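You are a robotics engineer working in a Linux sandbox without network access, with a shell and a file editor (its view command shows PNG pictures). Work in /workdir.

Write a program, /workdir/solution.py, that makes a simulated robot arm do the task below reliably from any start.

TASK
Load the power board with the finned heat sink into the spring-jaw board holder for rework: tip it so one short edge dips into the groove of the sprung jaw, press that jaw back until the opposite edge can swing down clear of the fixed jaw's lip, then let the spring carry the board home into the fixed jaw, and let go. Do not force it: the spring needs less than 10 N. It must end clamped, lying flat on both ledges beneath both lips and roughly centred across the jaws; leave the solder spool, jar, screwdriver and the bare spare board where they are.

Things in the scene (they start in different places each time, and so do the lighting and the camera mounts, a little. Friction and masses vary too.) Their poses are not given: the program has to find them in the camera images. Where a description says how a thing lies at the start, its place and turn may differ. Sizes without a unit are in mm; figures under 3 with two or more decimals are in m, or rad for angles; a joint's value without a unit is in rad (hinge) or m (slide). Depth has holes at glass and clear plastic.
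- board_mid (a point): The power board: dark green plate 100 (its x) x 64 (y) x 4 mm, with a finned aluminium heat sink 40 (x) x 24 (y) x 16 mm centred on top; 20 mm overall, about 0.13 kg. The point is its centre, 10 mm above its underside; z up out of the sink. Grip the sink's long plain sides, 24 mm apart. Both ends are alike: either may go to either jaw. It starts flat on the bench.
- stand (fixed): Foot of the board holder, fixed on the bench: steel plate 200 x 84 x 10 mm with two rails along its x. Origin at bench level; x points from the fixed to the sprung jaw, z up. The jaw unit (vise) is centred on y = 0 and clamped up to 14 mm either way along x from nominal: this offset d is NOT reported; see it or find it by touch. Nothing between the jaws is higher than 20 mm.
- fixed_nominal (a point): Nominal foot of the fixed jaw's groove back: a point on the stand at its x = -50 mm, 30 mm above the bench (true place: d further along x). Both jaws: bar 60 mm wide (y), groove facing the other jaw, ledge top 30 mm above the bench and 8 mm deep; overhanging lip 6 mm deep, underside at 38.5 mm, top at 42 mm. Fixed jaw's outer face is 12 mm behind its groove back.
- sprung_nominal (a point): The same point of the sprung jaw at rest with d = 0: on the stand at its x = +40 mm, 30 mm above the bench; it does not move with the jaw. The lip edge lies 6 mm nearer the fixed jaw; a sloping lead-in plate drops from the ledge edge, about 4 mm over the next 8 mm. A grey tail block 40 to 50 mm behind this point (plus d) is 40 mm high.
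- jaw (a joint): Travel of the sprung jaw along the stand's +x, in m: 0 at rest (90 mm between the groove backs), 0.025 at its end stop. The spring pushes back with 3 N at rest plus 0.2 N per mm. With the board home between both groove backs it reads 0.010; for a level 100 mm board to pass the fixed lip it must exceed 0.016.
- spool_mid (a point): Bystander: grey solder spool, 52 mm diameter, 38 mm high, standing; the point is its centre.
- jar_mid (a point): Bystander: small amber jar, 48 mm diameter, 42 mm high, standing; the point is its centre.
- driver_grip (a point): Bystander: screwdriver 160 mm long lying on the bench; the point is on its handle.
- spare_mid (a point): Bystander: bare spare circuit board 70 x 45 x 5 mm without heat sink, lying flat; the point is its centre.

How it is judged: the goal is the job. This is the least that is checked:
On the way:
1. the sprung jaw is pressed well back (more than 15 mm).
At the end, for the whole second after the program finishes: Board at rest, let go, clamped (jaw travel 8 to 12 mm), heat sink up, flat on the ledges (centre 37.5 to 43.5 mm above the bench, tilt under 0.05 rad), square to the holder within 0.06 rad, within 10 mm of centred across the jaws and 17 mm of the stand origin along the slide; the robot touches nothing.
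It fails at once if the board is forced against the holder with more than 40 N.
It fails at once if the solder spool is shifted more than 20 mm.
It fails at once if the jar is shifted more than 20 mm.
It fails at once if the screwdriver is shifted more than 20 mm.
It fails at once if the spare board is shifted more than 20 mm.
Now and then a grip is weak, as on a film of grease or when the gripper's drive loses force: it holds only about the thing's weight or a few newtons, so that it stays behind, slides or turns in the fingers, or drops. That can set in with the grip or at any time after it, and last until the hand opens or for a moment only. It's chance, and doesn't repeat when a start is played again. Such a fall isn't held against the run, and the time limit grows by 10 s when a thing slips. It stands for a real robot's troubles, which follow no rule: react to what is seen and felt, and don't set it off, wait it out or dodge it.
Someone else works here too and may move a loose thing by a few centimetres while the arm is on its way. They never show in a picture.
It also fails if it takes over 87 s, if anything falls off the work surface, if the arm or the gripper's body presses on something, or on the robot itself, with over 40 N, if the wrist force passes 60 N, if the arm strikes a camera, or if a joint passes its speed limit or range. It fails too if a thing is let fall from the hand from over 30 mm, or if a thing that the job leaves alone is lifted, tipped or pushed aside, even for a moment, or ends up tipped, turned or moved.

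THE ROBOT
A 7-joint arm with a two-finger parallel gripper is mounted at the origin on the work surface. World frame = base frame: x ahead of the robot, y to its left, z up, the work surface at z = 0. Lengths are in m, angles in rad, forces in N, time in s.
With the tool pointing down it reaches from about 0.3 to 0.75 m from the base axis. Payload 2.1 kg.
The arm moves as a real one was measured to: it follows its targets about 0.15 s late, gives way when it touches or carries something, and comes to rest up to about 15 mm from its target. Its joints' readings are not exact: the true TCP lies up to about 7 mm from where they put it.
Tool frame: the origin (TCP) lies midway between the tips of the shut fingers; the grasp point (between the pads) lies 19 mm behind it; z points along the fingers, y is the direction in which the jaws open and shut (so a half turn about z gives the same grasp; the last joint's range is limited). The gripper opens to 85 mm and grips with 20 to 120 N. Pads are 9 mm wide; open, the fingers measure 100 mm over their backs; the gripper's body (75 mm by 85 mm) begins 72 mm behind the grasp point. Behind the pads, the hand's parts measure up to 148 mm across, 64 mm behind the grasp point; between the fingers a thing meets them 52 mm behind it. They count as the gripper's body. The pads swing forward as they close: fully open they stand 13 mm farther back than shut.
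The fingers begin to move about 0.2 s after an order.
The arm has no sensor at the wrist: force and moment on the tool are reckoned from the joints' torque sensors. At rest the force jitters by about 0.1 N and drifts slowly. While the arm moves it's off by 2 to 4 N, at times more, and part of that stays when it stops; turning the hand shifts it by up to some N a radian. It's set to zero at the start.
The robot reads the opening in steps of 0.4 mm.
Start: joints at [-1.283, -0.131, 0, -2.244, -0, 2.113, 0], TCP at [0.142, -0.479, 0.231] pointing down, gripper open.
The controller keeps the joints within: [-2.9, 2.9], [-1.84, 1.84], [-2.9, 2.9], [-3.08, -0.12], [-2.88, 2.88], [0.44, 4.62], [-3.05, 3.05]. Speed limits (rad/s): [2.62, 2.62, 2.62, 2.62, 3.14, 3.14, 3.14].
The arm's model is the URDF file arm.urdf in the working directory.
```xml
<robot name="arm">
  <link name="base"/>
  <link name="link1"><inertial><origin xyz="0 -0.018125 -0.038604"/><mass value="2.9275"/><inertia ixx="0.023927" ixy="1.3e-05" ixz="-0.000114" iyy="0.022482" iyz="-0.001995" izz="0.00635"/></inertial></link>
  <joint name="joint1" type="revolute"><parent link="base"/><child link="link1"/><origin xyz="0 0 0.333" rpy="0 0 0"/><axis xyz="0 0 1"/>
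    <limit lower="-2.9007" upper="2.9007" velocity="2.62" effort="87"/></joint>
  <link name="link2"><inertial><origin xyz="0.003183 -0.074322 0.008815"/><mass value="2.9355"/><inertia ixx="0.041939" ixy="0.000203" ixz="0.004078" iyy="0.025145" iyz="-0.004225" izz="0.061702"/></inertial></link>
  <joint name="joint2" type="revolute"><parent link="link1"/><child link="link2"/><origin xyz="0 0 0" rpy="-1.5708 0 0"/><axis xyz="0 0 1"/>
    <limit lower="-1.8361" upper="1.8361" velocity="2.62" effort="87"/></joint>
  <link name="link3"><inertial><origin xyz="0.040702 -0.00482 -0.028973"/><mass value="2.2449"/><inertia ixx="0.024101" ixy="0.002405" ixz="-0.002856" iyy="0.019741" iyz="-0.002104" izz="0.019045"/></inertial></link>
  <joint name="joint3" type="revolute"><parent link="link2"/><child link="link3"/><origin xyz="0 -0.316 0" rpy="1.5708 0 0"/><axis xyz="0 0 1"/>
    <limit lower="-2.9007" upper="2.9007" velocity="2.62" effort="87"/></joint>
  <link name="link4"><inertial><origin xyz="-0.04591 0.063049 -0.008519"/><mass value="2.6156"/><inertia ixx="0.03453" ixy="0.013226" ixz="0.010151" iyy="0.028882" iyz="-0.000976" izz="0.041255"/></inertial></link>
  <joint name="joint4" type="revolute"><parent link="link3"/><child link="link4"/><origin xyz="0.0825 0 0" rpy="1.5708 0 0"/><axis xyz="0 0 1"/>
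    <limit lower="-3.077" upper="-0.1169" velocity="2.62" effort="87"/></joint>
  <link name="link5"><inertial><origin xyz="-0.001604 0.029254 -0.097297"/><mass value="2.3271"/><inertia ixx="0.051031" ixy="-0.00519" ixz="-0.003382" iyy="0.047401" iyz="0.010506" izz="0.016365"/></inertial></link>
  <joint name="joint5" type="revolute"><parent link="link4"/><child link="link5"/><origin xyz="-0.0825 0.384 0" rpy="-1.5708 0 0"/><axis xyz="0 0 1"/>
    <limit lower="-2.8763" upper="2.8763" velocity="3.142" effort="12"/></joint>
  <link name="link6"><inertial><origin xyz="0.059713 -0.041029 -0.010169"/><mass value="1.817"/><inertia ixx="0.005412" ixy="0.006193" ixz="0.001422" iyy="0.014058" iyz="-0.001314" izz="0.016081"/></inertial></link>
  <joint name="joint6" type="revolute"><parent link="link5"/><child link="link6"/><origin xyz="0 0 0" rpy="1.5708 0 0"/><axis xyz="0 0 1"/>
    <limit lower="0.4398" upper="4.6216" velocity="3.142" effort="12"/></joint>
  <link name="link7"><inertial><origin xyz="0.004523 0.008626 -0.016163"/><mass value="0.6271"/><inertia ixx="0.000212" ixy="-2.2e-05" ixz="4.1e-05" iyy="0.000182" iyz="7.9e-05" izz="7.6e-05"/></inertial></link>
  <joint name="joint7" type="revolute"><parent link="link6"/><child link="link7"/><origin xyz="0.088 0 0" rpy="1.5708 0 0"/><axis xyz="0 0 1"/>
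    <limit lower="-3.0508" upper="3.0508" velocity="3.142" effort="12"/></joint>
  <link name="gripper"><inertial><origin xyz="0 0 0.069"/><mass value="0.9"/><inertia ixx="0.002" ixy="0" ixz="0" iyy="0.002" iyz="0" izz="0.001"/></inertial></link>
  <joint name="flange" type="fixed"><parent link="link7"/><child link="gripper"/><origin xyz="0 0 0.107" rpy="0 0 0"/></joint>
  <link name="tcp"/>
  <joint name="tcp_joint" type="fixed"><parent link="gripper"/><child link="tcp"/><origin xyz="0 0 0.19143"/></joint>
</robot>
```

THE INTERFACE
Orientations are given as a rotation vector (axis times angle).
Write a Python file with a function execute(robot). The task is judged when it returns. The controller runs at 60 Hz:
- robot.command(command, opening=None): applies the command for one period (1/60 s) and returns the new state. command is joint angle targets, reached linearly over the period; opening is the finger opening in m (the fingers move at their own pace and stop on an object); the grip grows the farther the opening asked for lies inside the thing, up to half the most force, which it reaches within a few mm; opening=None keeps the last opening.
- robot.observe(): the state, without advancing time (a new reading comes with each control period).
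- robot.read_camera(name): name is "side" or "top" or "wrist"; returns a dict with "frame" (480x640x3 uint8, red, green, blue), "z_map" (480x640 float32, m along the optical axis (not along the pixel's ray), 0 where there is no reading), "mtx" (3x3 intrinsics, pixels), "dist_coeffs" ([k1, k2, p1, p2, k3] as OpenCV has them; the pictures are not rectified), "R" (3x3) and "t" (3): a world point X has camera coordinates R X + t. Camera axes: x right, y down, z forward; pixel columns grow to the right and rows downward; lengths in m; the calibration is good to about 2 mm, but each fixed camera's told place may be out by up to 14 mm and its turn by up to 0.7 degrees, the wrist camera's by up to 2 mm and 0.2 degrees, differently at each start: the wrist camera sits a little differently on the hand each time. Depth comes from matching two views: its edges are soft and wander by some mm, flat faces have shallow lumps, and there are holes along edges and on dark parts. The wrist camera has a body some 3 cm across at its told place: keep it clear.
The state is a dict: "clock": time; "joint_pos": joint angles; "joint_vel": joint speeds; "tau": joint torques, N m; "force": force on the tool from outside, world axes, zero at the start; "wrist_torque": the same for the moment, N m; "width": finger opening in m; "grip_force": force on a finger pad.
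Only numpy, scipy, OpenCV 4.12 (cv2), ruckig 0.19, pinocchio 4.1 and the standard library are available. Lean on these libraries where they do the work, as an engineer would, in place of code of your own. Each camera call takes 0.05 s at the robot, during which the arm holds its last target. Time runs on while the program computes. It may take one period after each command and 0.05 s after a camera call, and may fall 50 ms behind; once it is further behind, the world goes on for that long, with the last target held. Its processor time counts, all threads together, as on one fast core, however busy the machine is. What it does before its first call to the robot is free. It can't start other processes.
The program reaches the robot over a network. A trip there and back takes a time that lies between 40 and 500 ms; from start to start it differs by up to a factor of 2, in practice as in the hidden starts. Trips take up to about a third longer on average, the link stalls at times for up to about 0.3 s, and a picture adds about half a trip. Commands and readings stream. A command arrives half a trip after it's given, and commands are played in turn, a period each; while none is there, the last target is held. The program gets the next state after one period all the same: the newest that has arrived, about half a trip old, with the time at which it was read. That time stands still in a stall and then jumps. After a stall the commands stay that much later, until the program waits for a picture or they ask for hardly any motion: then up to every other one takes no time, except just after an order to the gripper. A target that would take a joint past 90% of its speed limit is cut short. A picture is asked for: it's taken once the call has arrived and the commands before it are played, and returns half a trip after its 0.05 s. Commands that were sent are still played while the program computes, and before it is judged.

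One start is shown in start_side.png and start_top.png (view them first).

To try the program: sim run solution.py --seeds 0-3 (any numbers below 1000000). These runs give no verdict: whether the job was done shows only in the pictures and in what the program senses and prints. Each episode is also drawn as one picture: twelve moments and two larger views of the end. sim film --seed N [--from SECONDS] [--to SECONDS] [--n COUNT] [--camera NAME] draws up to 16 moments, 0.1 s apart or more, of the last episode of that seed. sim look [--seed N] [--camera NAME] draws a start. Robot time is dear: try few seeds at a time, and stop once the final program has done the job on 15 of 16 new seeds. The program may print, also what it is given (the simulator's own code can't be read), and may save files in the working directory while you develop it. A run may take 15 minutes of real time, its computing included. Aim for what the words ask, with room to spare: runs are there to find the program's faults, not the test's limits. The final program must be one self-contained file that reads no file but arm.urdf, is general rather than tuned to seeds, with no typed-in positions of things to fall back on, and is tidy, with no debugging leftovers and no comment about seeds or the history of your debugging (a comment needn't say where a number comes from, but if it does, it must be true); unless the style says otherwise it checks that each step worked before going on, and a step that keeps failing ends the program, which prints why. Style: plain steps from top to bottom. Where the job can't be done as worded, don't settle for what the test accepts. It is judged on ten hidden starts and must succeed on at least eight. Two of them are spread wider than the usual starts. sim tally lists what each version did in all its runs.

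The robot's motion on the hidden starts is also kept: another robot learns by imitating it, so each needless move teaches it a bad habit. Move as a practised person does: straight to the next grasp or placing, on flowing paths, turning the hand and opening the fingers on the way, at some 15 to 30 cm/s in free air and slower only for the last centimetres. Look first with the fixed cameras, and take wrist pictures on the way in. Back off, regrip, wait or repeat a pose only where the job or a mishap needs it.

View /workdir/start_side.png

View /workdir/start_top.png

```bash
cd /workdir; ls -la; sim --help; nproc; python3 -V
```

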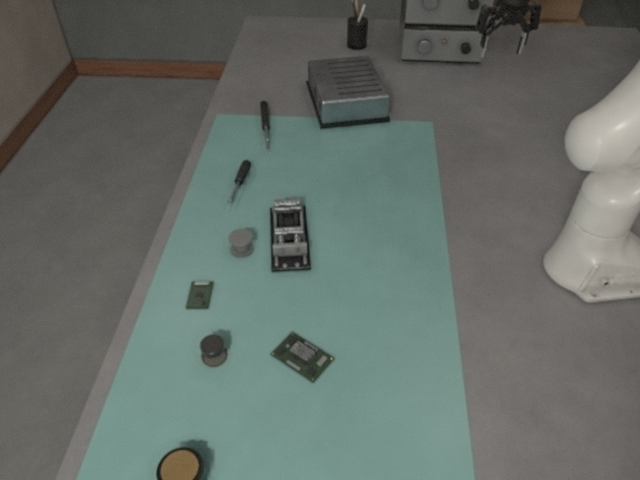

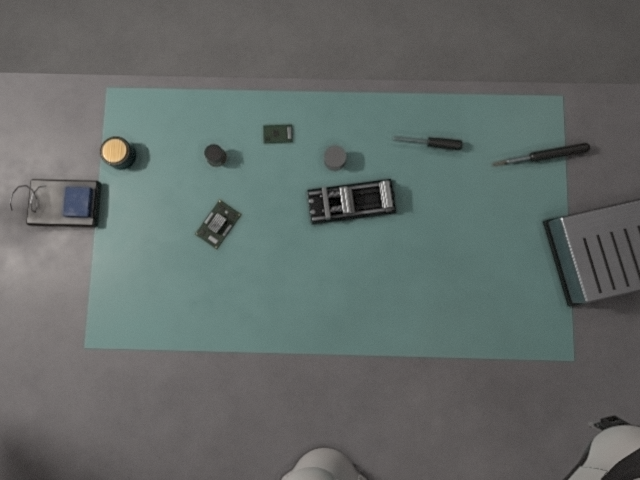

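```text
total 696
drwxr-xr-x  3 agent agent   4096 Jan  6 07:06 .
drwxr-xr-x 23 root  root    4096 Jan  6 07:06 ..
-rw-r--r--  1 agent agent   3549 Jan  1  1970 arm.urdf
drwxr-xr-x  2 agent agent   4096 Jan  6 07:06 pics
-rw-r--r--  1 agent agent 346738 Jan  1  1970 start_side.png
-rw-r--r--  1 agent agent 345727 Jan  1  1970 start_top.png
usage: sim [-h] {run,look,film,tally} ...

positional arguments:
  {run,look,film,tally}

options:
  -h, --help            show this help message and exit
4
Python 3.13.15
```

```bash
cd /workdir; sim run --help; sim look --help; sim film --help; sim tally --help; ls pics; sim look --seed 1 --camera wrist; sim look --seed 1; python3 -c "import matplotlib, PIL"
```

```text
usage: sim run [-h] [--seeds SEEDS] [--film] program

positional arguments:
  program

options:
  -h, --help     show this help message and exit
  --seeds SEEDS
  --film
usage: sim look [-h] [--seed SEED] [--camera CAMERA]

options:
  -h, --help       show this help message and exit
  --seed SEED
  --camera CAMERA
usage: sim film [-h] [--seed SEED] [--from START] [--to STOP] [--n N]
                [--camera CAMERA]

options:
  -h, --help       show this help message and exit
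  --seed SEED
  --from START
  --to STOP
  --n N
  --camera CAMERA
usage: sim tally [-h] [program]

positional arguments:
  program

options:
  -h, --help  show this help message and exit
picture: /workdir/pics/look_1.png
picture: /workdir/pics/look_2.png
Traceback (most recent call last):
  File "<string>", line 1, in <module>
    import matplotlib, PIL
ModuleNotFoundError: No module named 'matplotlib'
```

View /workdir/pics/look_1.png

View /workdir/pics/look_2.png

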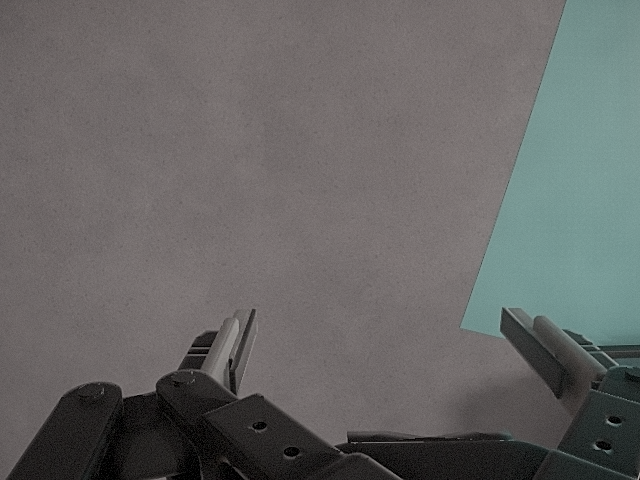

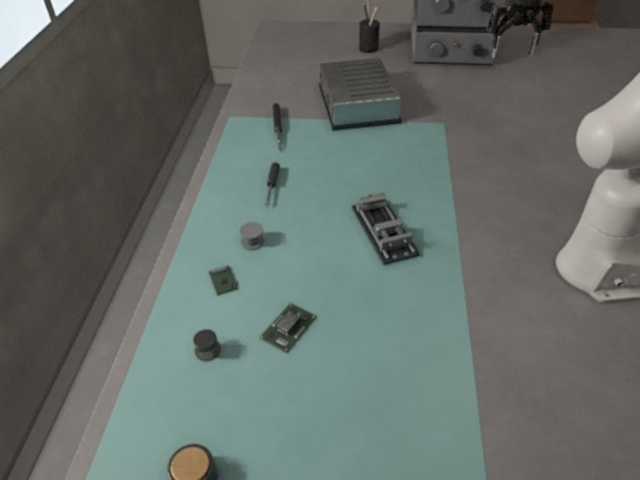

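```bash
cd /workdir; mkdir -p dev data; cat > dev/grab.py <<'E'
import numpy as np, pickle, os, time
def execute(robot):
    s=robot.observe()
    d={'s':s}
    for n in ('top','side','wrist'):
        d[n]=robot.read_camera(n)
        print(n, robot.observe()['clock'])
    k=int(abs(d['top']['t'][0])*1e7)%100000
    pickle.dump(d,open(f'/workdir/data/start_{k}.pkl','wb'))
    print(k)
    for n in ('top','side','wrist'):
        c=d[n]; print(n, c['mtx'].round(1).tolist(), np.round(c['dist_coeffs'],3), (-c['R'].T@c['t']).round(3), c['R'].round(3).tolist())
    print(s)
E
time sim run dev/grab.py --seeds 0-7; ls data pics
```

```text
seed 0: ran (2.88 s)
  peaks (forces smoothed over 0.04 s; joint_speed as a share of its limit): {'wrist_N': 0.06, 'joint_speed': 0.0}
  printed:
    top 0.3583
    side 0.8833
    wrist 1.3833
    80950
    top [[521.2, 0.0, 320.8], [0.0, 521.2, 228.1], [0.0, 0.0, 1.0]] [0.011 0.    0.    0.    0.   ] [0.4   0.014 1.183] [[-0.013, -1.0, 0.001], [-0.99, 0.013, -0.144], [0.144, -0.003, -0.99]]
    side [[557.7, 0.0, 324.6], [0.0, 557.7, 246.0], [0.0, 0.0, 1.0]] [-0.023  0.     0.     0.     0.   ] [0.475 0.832 0.834] [[-0.992, -0.122, 0.02], [-0.099, 0.687, -0.72], [0.074, -0.716, -0.694]]
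    wrist [[488.3, 0.0, 320.9], [0.0, 488.3, 239.5], [0.0, 0.0, 1.0]] [-0.078  0.     0.     0.     0.   ] [ 0.103 -0.422  0.402] [[0.959, 0.284, -0.001], [0.276, -0.932, 0.234], [0.065, -0.224, -0.972]]
    {'clock': 0.0, 'joint_pos': array([-1.28300667e+00, -1.32017384e-01,  3.40948451e-05, -2.24551898e+00,
           -6.50300714e-10,  2.11254485e+00,  1.25649465e-05]), 'joint_vel': array([-0.00256053, -0.00080588, -0.00200059,  0.0004476 ,  0.00109701,
            0.00404895,  0.00052146]), 'tau': array([ -0.03439556, -26.36503969,  -0.11244893,  23.39860117,
             0.68115042,   2.45862543,   0.06661491]), 'force': array([0., 0., 0.]), 'wrist_torque': array([-0.00365334, -0.00236311, -0.0054952 ]), 'grip_force': 0.0, 'width': 0.085568}
seed 1: ran (3.07 s)
  peaks (forces smoothed over 0.04 s; joint_speed as a share of its limit): {'wrist_N': 0.06, 'joint_speed': 0.0}
  printed:
    top 0.4
    side 0.8833
    wrist 1.5833
    61691
    top [[521.2, 0.0, 320.8], [0.0, 521.2, 228.1], [0.0, 0.0, 1.0]] [0.011 0.    0.    0.    0.   ] [0.372 0.028 1.198] [[-0.02, -1.0, -0.009], [-0.988, 0.021, -0.153], [0.153, 0.006, -0.988]]
    side [[557.7, 0.0, 324.6], [0.0, 557.7, 246.0], [0.0, 0.0, 1.0]] [-0.023  0.     0.     0.     0.   ] [0.475 0.846 0.849] [[-0.996, -0.085, -0.013], [-0.05, 0.694, -0.718], [0.07, -0.715, -0.696]]
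    wrist [[488.3, 0.0, 320.9], [0.0, 488.3, 239.5], [0.0, 0.0, 1.0]] [-0.078  0.     0.     0.     0.   ] [ 0.103 -0.422  0.402] [[0.959, 0.284, -0.001], [0.276, -0.932, 0.234], [0.065, -0.224, -0.972]]
    {'clock': 0.0, 'joint_pos': array([-1.28299860e+00, -1.32009992e-01,  2.28473615e-05, -2.24552700e+00,
            2.27763830e-06,  2.11256618e+00, -3.37629141e-06]), 'joint_vel': array([-0.00220041,  0.00010871,  0.00269797,  0.0025781 ,  0.00140615,
            0.00217961,  0.00122701]), 'tau': array([ -0.03019533, -26.333786  ,  -0.09742414,  23.43580521,
             0.70899082,   2.47062904,   0.06612556]), 'force': array([0., 0., 0.]), 'wrist_torque': array([ 0.00542272, -0.01240693,  0.00367072]), 'grip_force': 0.0, 'width': 0.085568}
seed 2: ran (3.32 s)
  peaks (forces smoothed over 0.04 s; joint_speed as a share of its limit): {'wrist_N': 0.06, 'joint_speed': 0.0}
  printed:
    top 0.4333
    side 1.15
    wrist 1.8
    55918
    top [[521.2, 0.0, 320.8], [0.0, 521.2, 228.1], [0.0, 0.0, 1.0]] [0.011 0.    0.    0.    0.   ] [0.391 0.041 1.212] [[0.013, -1.0, 0.025], [-0.988, -0.017, -0.152], [0.152, -0.023, -0.988]]
    side [[557.7, 0.0, 324.6], [0.0, 557.7, 246.0], [0.0, 0.0, 1.0]] [-0.023  0.     0.     0.     0.   ] [0.473 0.855 0.873] [[-0.992, -0.129, -0.003], [-0.088, 0.694, -0.715], [0.095, -0.709, -0.699]]
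    wrist [[488.3, 0.0, 320.9], [0.0, 488.3, 239.5], [0.0, 0.0, 1.0]] [-0.078  0.     0.     0.     0.   ] [ 0.103 -0.422  0.402] [[0.959, 0.284, -0.001], [0.276, -0.932, 0.234], [0.065, -0.224, -0.972]]
    {'clock': 0.0, 'joint_pos': array([-1.28298775e+00, -1.32009716e-01,  2.80345006e-05, -2.24551973e+00,
           -6.49698529e-06,  2.11257265e+00,  1.99860794e-06]), 'joint_vel': array([ 0.00143737,  0.00109131,  0.00151485, -0.0013478 ,  0.00110213,
            0.00092301,  0.00046575]), 'tau': array([ -0.03495939, -26.36247335,  -0.14413527,  23.39826027,
             0.6897127 ,   2.46074657,   0.03280909]), 'force': array([0., 0., 0.]), 'wrist_torque': array([ 0.00136569,  0.00712491, -0.00388049]), 'grip_force': 0.0, 'width': 0.085568}
seed 3: ran (3.67 s)
  peaks (forces smoothed over 0.04 s; joint_speed as a share of its limit): {'wrist_N': 0.06, 'joint_speed': 0.0}
  printed:
    top 0.55
    side 1.2583
    wrist 2.1333
    88324
    top [[521.2, 0.0, 320.8], [0.0, 521.2, 228.1], [0.0, 0.0, 1.0]] [0.011 0.    0.    0.    0.   ] [0.403 0.025 1.211] [[0.024, -1.0, -0.003], [-0.993, -0.023, -0.119], [0.118, 0.006, -0.993]]
    side [[557.7, 0.0, 324.6], [0.0, 557.7, 246.0], [0.0, 0.0, 1.0]] [-0.023  0.     0.     0.     0.   ] [0.454 0.864 0.838] [[-0.994, -0.113, 0.006], [-0.08, 0.661, -0.747], [0.081, -0.742, -0.665]]
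    wrist [[488.3, 0.0, 320.9], [0.0, 488.3, 239.5], [0.0, 0.0, 1.0]] [-0.078  0.     0.     0.     0.   ] [ 0.103 -0.422  0.402] [[0.959, 0.284, -0.001], [0.276, -0.932, 0.234], [0.065, -0.224, -0.972]]
    {'clock': 0.0, 'joint_pos': array([-1.28299557e+00, -1.32011168e-01,  1.99791375e-05, -2.24552064e+00,
            1.31323927e-05,  2.11256193e+00,  4.54176005e-06]), 'joint_vel': array([ 1.51867694e-04,  1.57735553e-03, -4.47013744e-04, -7.74400080e-04,
           -9.10073331e-05, -1.18818666e-03,  1.44589225e-04]), 'tau': array([-3.22873566e-03, -2.63491269e+01, -1.27818052e-01,  2.33697177e+01,
            6.88900162e-01,  2.47888700e+00,  7.26483453e-02]), 'force': array([0., 0., 0.]), 'wrist_torque': array([-0.00360905, -0.00501724, -0.00767223]), 'grip_force': 0.0, 'width': 0.085568}
seed 4: ran (3.54 s)
  peaks (forces smoothed over 0.04 s; joint_speed as a share of its limit): {'wrist_N': 0.06, 'joint_speed': 0.0}
  printed:
    top 0.5333
    side 1.375
    wrist 2.0333
    93355
    top [[521.2, 0.0, 320.8], [0.0, 521.2, 228.1], [0.0, 0.0, 1.0]] [0.011 0.    0.    0.    0.   ] [0.375 0.014 1.198] [[0.007, -1.0, -0.015], [-0.988, -0.004, -0.155], [0.155, 0.016, -0.988]]
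    side [[557.7, 0.0, 324.6], [0.0, 557.7, 246.0], [0.0, 0.0, 1.0]] [-0.023  0.     0.     0.     0.   ] [0.49  0.816 0.864] [[-0.998, -0.068, 0.009], [-0.054, 0.705, -0.708], [0.042, -0.706, -0.707]]
    wrist [[488.3, 0.0, 320.9], [0.0, 488.3, 239.5], [0.0, 0.0, 1.0]] [-0.078  0.     0.     0.     0.   ] [ 0.103 -0.422  0.402] [[0.959, 0.284, -0.001], [0.276, -0.932, 0.234], [0.065, -0.224, -0.972]]
    {'clock': 0.0, 'joint_pos': array([-1.28299670e+00, -1.32009653e-01,  2.57570570e-05, -2.24551418e+00,
            3.96001236e-06,  2.11256138e+00, -1.29599397e-05]), 'joint_vel': array([-0.00080986, -0.00087956, -0.00109162,  0.00102842,  0.00085352,
           -0.00018306,  0.0001382 ]), 'tau': array([-2.37434560e-02, -2.63877671e+01, -1.39239169e-01,  2.34039918e+01,
            6.74682465e-01,  2.50189143e+00,  2.52378875e-02]), 'force': array([0., 0., 0.]), 'wrist_torque': array([ 0.01425053, -0.01023532,  0.01530343]), 'grip_force': 0.0, 'width': 0.085568}
seed 5: ran (3.84 s)
  peaks (forces smoothed over 0.04 s; joint_speed as a share of its limit): {'wrist_N': 0.06, 'joint_speed': 0.0}
  printed:
    top 0.5917
    side 1.425
    wrist 2.2667
    54581
    top [[521.2, 0.0, 320.8], [0.0, 521.2, 228.1], [0.0, 0.0, 1.0]] [0.011 0.    0.    0.    0.   ] [0.387 0.037 1.188] [[-0.021, -1.0, 0.017], [-0.99, 0.019, -0.142], [0.141, -0.02, -0.99]]
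    side [[557.7, 0.0, 324.6], [0.0, 557.7, 246.0], [0.0, 0.0, 1.0]] [-0.023  0.     0.     0.     0.   ] [0.453 0.842 0.859] [[-0.995, -0.1, -0.022], [-0.053, 0.687, -0.725], [0.087, -0.72, -0.688]]
    wrist [[488.3, 0.0, 320.9], [0.0, 488.3, 239.5], [0.0, 0.0, 1.0]] [-0.078  0.     0.     0.     0.   ] [ 0.103 -0.422  0.402] [[0.959, 0.284, -0.001], [0.276, -0.932, 0.234], [0.065, -0.224, -0.972]]
    {'clock': 0.0, 'joint_pos': array([-1.28299496e+00, -1.32018205e-01,  2.36599595e-05, -2.24553294e+00,
            5.49210443e-06,  2.11255125e+00, -1.54026754e-05]), 'joint_vel': array([-0.00130574, -0.00196897,  0.00078788,  0.00040921,  0.00099453,
           -0.0027958 , -0.00128965]), 'tau': array([-1.07076152e-02, -2.63953581e+01, -1.10594656e-01,  2.33553318e+01,
            6.69042661e-01,  2.45298477e+00,  7.93690763e-02]), 'force': array([0., 0., 0.]), 'wrist_torque': array([-0.00120433,  0.00322362,  0.00516749]), 'grip_force': 0.0, 'width': 0.085568}
seed 6: ran (3.11 s)
  peaks (forces smoothed over 0.04 s; joint_speed as a share of its limit): {'wrist_N': 0.06, 'joint_speed': 0.0}
  printed:
    top 0.3667
    side 0.95
    wrist 1.625
    20566
    top [[521.2, 0.0, 320.8], [0.0, 521.2, 228.1], [0.0, 0.0, 1.0]] [0.011 0.    0.    0.    0.   ] [0.41  0.013 1.196] [[0.016, -1.0, 0.007], [-0.991, -0.017, -0.131], [0.131, -0.005, -0.991]]
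    side [[557.7, 0.0, 324.6], [0.0, 557.7, 246.0], [0.0, 0.0, 1.0]] [-0.023  0.     0.     0.     0.   ] [0.472 0.84  0.854] [[-0.995, -0.099, 0.012], [-0.076, 0.679, -0.73], [0.064, -0.728, -0.683]]
    wrist [[488.3, 0.0, 320.9], [0.0, 488.3, 239.5], [0.0, 0.0, 1.0]] [-0.078  0.     0.     0.     0.   ] [ 0.103 -0.422  0.402] [[0.959, 0.284, -0.001], [0.276, -0.932, 0.234], [0.065, -0.224, -0.972]]
    {'clock': 0.0, 'joint_pos': array([-1.28300739e+00, -1.32019529e-01,  2.33686532e-05, -2.24552410e+00,
           -9.17726322e-06,  2.11257126e+00, -1.44840592e-06]), 'joint_vel': array([ 6.45354529e-05, -1.07235654e-03, -7.46896210e-04,  1.21057643e-03,
            4.10235935e-04, -3.33520850e-04,  3.71427023e-04]), 'tau': array([ 2.76120042e-03, -2.63354055e+01, -1.11115127e-01,  2.34042078e+01,
            6.55232446e-01,  2.47676680e+00,  4.43048388e-02]), 'force': array([0., 0., 0.]), 'wrist_torque': array([0.00626943, 0.00228151, 0.0029078 ]), 'grip_force': 0.0, 'width': 0.085568}
seed 7: ran (3.3 s)
  peaks (forces smoothed over 0.04 s; joint_speed as a share of its limit): {'wrist_N': 0.06, 'joint_speed': 0.0}
  printed:
    top 0.5083
    side 1.1583
    wrist 1.7917
    63676
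    top [[521.2, 0.0, 320.8], [0.0, 521.2, 228.1], [0.0, 0.0, 1.0]] [0.011 0.    0.    0.    0.   ] [0.367 0.014 1.184] [[0.033, -0.999, -0.012], [-0.986, -0.031, -0.164], [0.164, 0.017, -0.986]]
    side [[557.7, 0.0, 324.6], [0.0, 557.7, 246.0], [0.0, 0.0, 1.0]] [-0.023  0.     0.     0.     0.   ] [0.454 0.832 0.859] [[-0.995, -0.095, -0.02], [-0.054, 0.712, -0.7], [0.081, -0.696, -0.714]]
    wrist [[488.3, 0.0, 320.9], [0.0, 488.3, 239.5], [0.0, 0.0, 1.0]] [-0.078  0.     0.     0.     0.   ] [ 0.103 -0.422  0.402] [[0.959, 0.284, -0.001], [0.276, -0.932, 0.234], [0.065, -0.224, -0.972]]
    {'clock': 0.0, 'joint_pos': array([-1.28300444e+00, -1.32009378e-01,  2.16502272e-05, -2.24553604e+00,
            4.02502773e-06,  2.11255386e+00, -1.87233826e-06]), 'joint_vel': array([ 1.36661994e-05,  4.30231196e-04,  2.05998491e-03, -9.63799930e-04,
            8.16504146e-04,  1.27372923e-03, -7.84026875e-04]), 'tau': array([  0.02973394, -26.38414485,  -0.16309486,  23.4331298 ,
             0.67238452,   2.42502451,   0.06891199]), 'force': array([0., 0., 0.]), 'wrist_torque': array([-0.00765293,  0.00512505,  0.01388409]), 'grip_force': 0.0, 'width': 0.085568}
8 run
data:
start_20566.pkl
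start_54581.pkl
start_55918.pkl
start_61691.pkl
start_63676.pkl
start_80950.pkl
start_88324.pkl
start_93355.pkl

pics:
look_1.png
look_2.png

real	0m7.344s
user	0m0.021s
sys	0m0.000s
```

```bash
cd /workdir; i=0; for k in 80950 61691 55918 88324 93355 54581 20566 63676; do mv data/start_$k.pkl data/start$i.pkl; i=$((i+1)); done
cat > dev/v1.py <<'E'
import numpy as np, pickle, cv2
def cloud(c):
    h,w=c['z_map'].shape
    uv=np.stack(np.meshgrid(np.arange(w),np.arange(h)),-1).reshape(-1,1,2).astype(np.float32)
    n=cv2.undistortPoints(uv,c['mtx'],np.array(c['dist_coeffs'])).reshape(h,w,2)
    P=np.dstack([n,np.ones((h,w))])*c['z_map'][...,None]
    return (P-c['t'])@c['R']
if __name__=='__main__':
  rows=[]
  for i in range(8):
    d=pickle.load(open(f'data/start{i}.pkl','rb'))
    c=d['top'];X=cloud(c)
    z=cv2.applyColorMap(np.clip((X[...,2]+.015)/.075*255,0,255).astype(np.uint8),cv2.COLORMAP_TURBO); z[c['z_map']==0]=0
    rows.append(np.hstack([c['frame'][90:340,130:530,::-1],z[90:340,130:530]]))
  cv2.imwrite('pics/a.png',np.hstack([np.vstack(rows[:4]),np.vstack(rows[4:])]))
E
python3 dev/v1.py
```

View /workdir/pics/a.png

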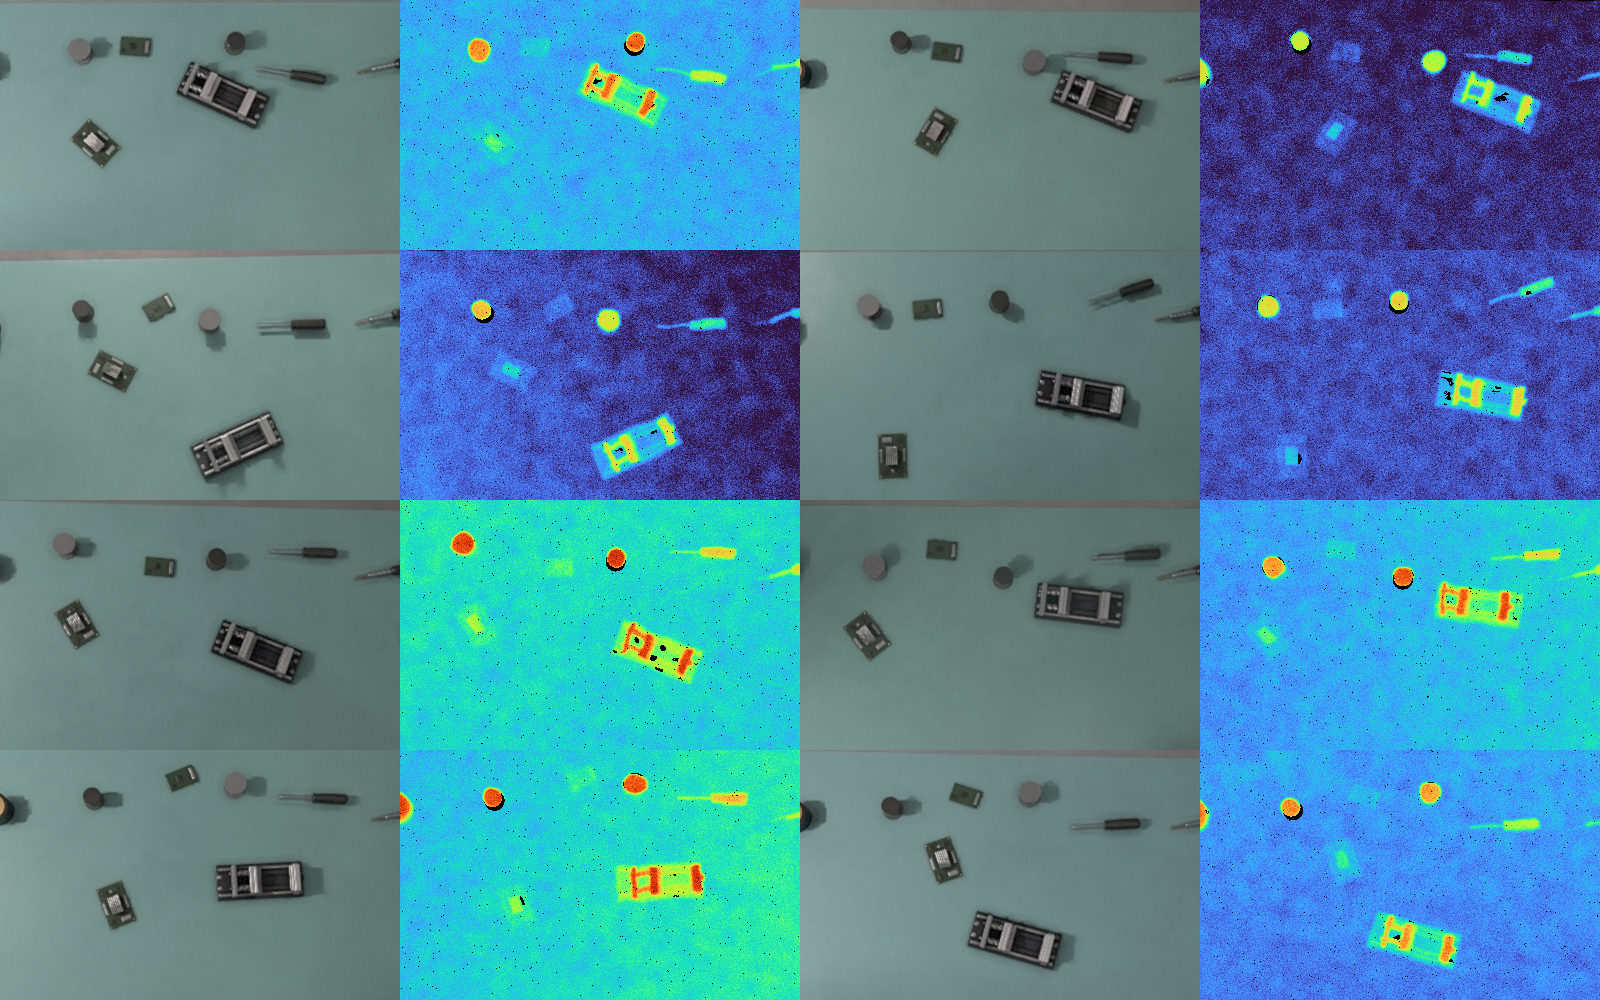

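```bash
cd /workdir; cat > dev/lib.py <<'E'
import numpy as np, cv2, pinocchio as pin
from scipy.spatial.transform import Rotation
cv2.setNumThreads(1)
MODEL=pin.buildModelFromUrdf('/workdir/arm.urdf'); DATA=MODEL.createData(); TCP=MODEL.getFrameId('tcp')
def fk(q):
    pin.framesForwardKinematics(MODEL,DATA,q); return DATA.oMf[TCP].copy()
def jac(q): return pin.computeFrameJacobian(MODEL,DATA,q,TCP,pin.LOCAL_WORLD_ALIGNED)
def ik(T,q):
    q=q.copy()
    for _ in range(50):
        c=fk(q); e=np.r_[T.translation-c.translation,pin.log3(T.rotation@c.rotation.T)]
        if np.abs(e).max()<1e-6 and abs(q[2])<1e-5: break
        J=np.vstack([jac(q),np.eye(7)[2]]); dq=np.linalg.solve(J,np.r_[e,-q[2]])
        q+=dq*min(1,0.3/np.abs(dq).max())
    return q
def rz(a): return pin.rpy.rpyToMatrix(0,0,a)
def ry(a): return pin.rpy.rpyToMatrix(0,a,0)
def cloud(c,step=1):
    h,w=c['z_map'].shape
    uv=np.stack(np.meshgrid(np.arange(0,w,step),np.arange(0,h,step)),-1).astype(np.float32)
    n=cv2.undistortPoints(uv.reshape(-1,1,2),c['mtx'],np.array(c['dist_coeffs'])).reshape(uv.shape)
    P=np.dstack([n,np.ones(uv.shape[:2])])*c['z_map'][::step,::step,None]
    return (P-c['t'])@c['R']
def project(c,X):
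    P=X@c['R'].T+c['t']; n=P[...,:2]/P[...,2:]
    n=n*(1+c['dist_coeffs'][0]*(n**2).sum(-1,keepdims=True))
    return n*np.diag(c['mtx'])[:2]+c['mtx'][:2,2]
def top_maps(c):
    X=cloud(c); ok=c['z_map']>0
    s=X[::4,::4][ok[::4,::4]]; s=s[(s[:,0]>.25)&(s[:,0]<.8)&(abs(s[:,1])<.45)]
    A=np.c_[s[:,:2],np.ones(len(s))]; p=np.r_[0,0,np.median(s[:,2])]
    for tol in (.015,.008,.005):
        k=abs(A@p-s[:,2])<tol; p=np.linalg.lstsq(A[k],s[k,2],rcond=None)[0]
    H=np.where(ok,X[...,2]-X[...,:2]@p[:2]-p[2],0).astype(np.float32)
    gx,gy=np.meshgrid(np.arange(.2,.85,.003),np.arange(-.5,.5,.003))
    G=np.dstack([gx,gy,gx*p[0]+gy*p[1]+p[2]+.01])
    uv=project(c,G).astype(np.float32)
    return G,cv2.remap(H,uv,None,cv2.INTER_LINEAR),cv2.remap(c['frame'],uv,None,cv2.INTER_LINEAR).astype(np.float32)
def match(img,G,boxes,angles,n):
    u,v=np.meshgrid(np.arange(-n,n+1)*3.,np.arange(-n,n+1)*3.); best=(-9,)
    for a in angles:
        x=u*np.cos(a)+v*np.sin(a); y=-u*np.sin(a)+v*np.cos(a); t=np.zeros(u.shape,np.float32)
        for x0,x1,w,h in boxes: t[(x>=x0)&(x<=x1)&(abs(y)<=w/2)]=h
        r=cv2.matchTemplate(img,t,cv2.TM_CCOEFF_NORMED); _,m,_,l=cv2.minMaxLoc(r)
        if m>best[0]: best=(m,G[l[1]+n,l[0]+n,:2],a)
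    return best
def coarse(c):
    G,H,I=top_maps(c)
    green=np.clip((I[...,1]-I[...,2])/(I[...,1]+I[...,2]+10),0,.2)*(I[...,1]>I[...,0])
    b=match(green.astype(np.float32),G,[(-50,50,64,1),(-20,20,24,0)],np.arange(0,np.pi,.1),24)
    h=match(np.clip(H,0,.045),G,[(-90,110,84,10),(-60,90,50,18),(-62,-44,60,42),(34,52,60,42),(80,90,60,40)],np.arange(0,2*np.pi,.1),40)
    return b,h
E
cat > dev/t1.py <<'E'
import sys,pickle,time; sys.path.insert(0,'dev')
from lib import *
for i in range(8):
    d=pickle.load(open(f'data/start{i}.pkl','rb')); t=time.time(); print(coarse(d['top']),time.time()-t)
c=d['wrist'];T=fk(d['s']['joint_pos']);print(T); print(T.inverse()*pin.SE3(c['R'],c['t']).inverse())
print(d['top']['frame'][::40,::80].reshape(-1,3)[:5])
E
python3 dev/t1.py
```

```text
((0.7390509247779846, array([0.563, 0.229]), np.float64(0.8)), (0.8294359445571899, array([ 0.668, -0.068]), np.float64(1.1))) 0.10322046279907227
((0.8076790571212769, array([0.605, 0.22 ]), np.float64(1.1)), (0.8833093643188477, array([ 0.434, -0.086]), np.float64(2.0))) 0.08631062507629395
((0.7245548367500305, array([0.605, 0.28 ]), np.float64(0.6000000000000001)), (0.8834203481674194, array([ 0.542, -0.152]), np.float64(1.2000000000000002))) 0.08532977104187012
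((0.7499145269393921, array([0.503, 0.202]), np.float64(0.4)), (0.8684608936309814, array([ 0.569, -0.155]), np.float64(1.7000000000000002))) 0.08334684371948242
((0.6862897276878357, array([0.578, 0.163]), np.float64(2.6)), (0.8288222551345825, array([ 0.653, -0.227]), np.float64(1.2000000000000002))) 0.08383727073669434
((0.8162699341773987, array([0.407, 0.238]), np.float64(0.0)), (0.869018018245697, array([ 0.533, -0.224]), np.float64(1.4000000000000001))) 0.0842282772064209
((0.77681565284729, array([0.569, 0.292]), np.float64(0.7000000000000001)), (0.8621394634246826, array([ 0.647, -0.197]), np.float64(1.4000000000000001))) 0.08316445350646973
((0.8271873593330383, array([0.626, 0.148]), np.float64(0.4)), (0.8913822770118713, array([ 0.443, -0.041]), np.float64(1.3))) 0.08348774909973145
  R =
    0.283857    -0.958867  -0.00026858
   -0.958866    -0.283857  0.000935025
-0.000972802 -7.88121e-06           -1
  p =  0.141742 -0.478787  0.230912

  R =
 5.35013e-05     0.972097     0.234578
   -0.999999 -0.000249852   0.00126347
  0.00128683    -0.234578     0.972097
  p = -0.0659683  0.0213933  -0.170761

[[ 99  95  95]
 [104 100 100]
 [102  98  98]
 [101  97  97]
 [102  98  98]]
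```

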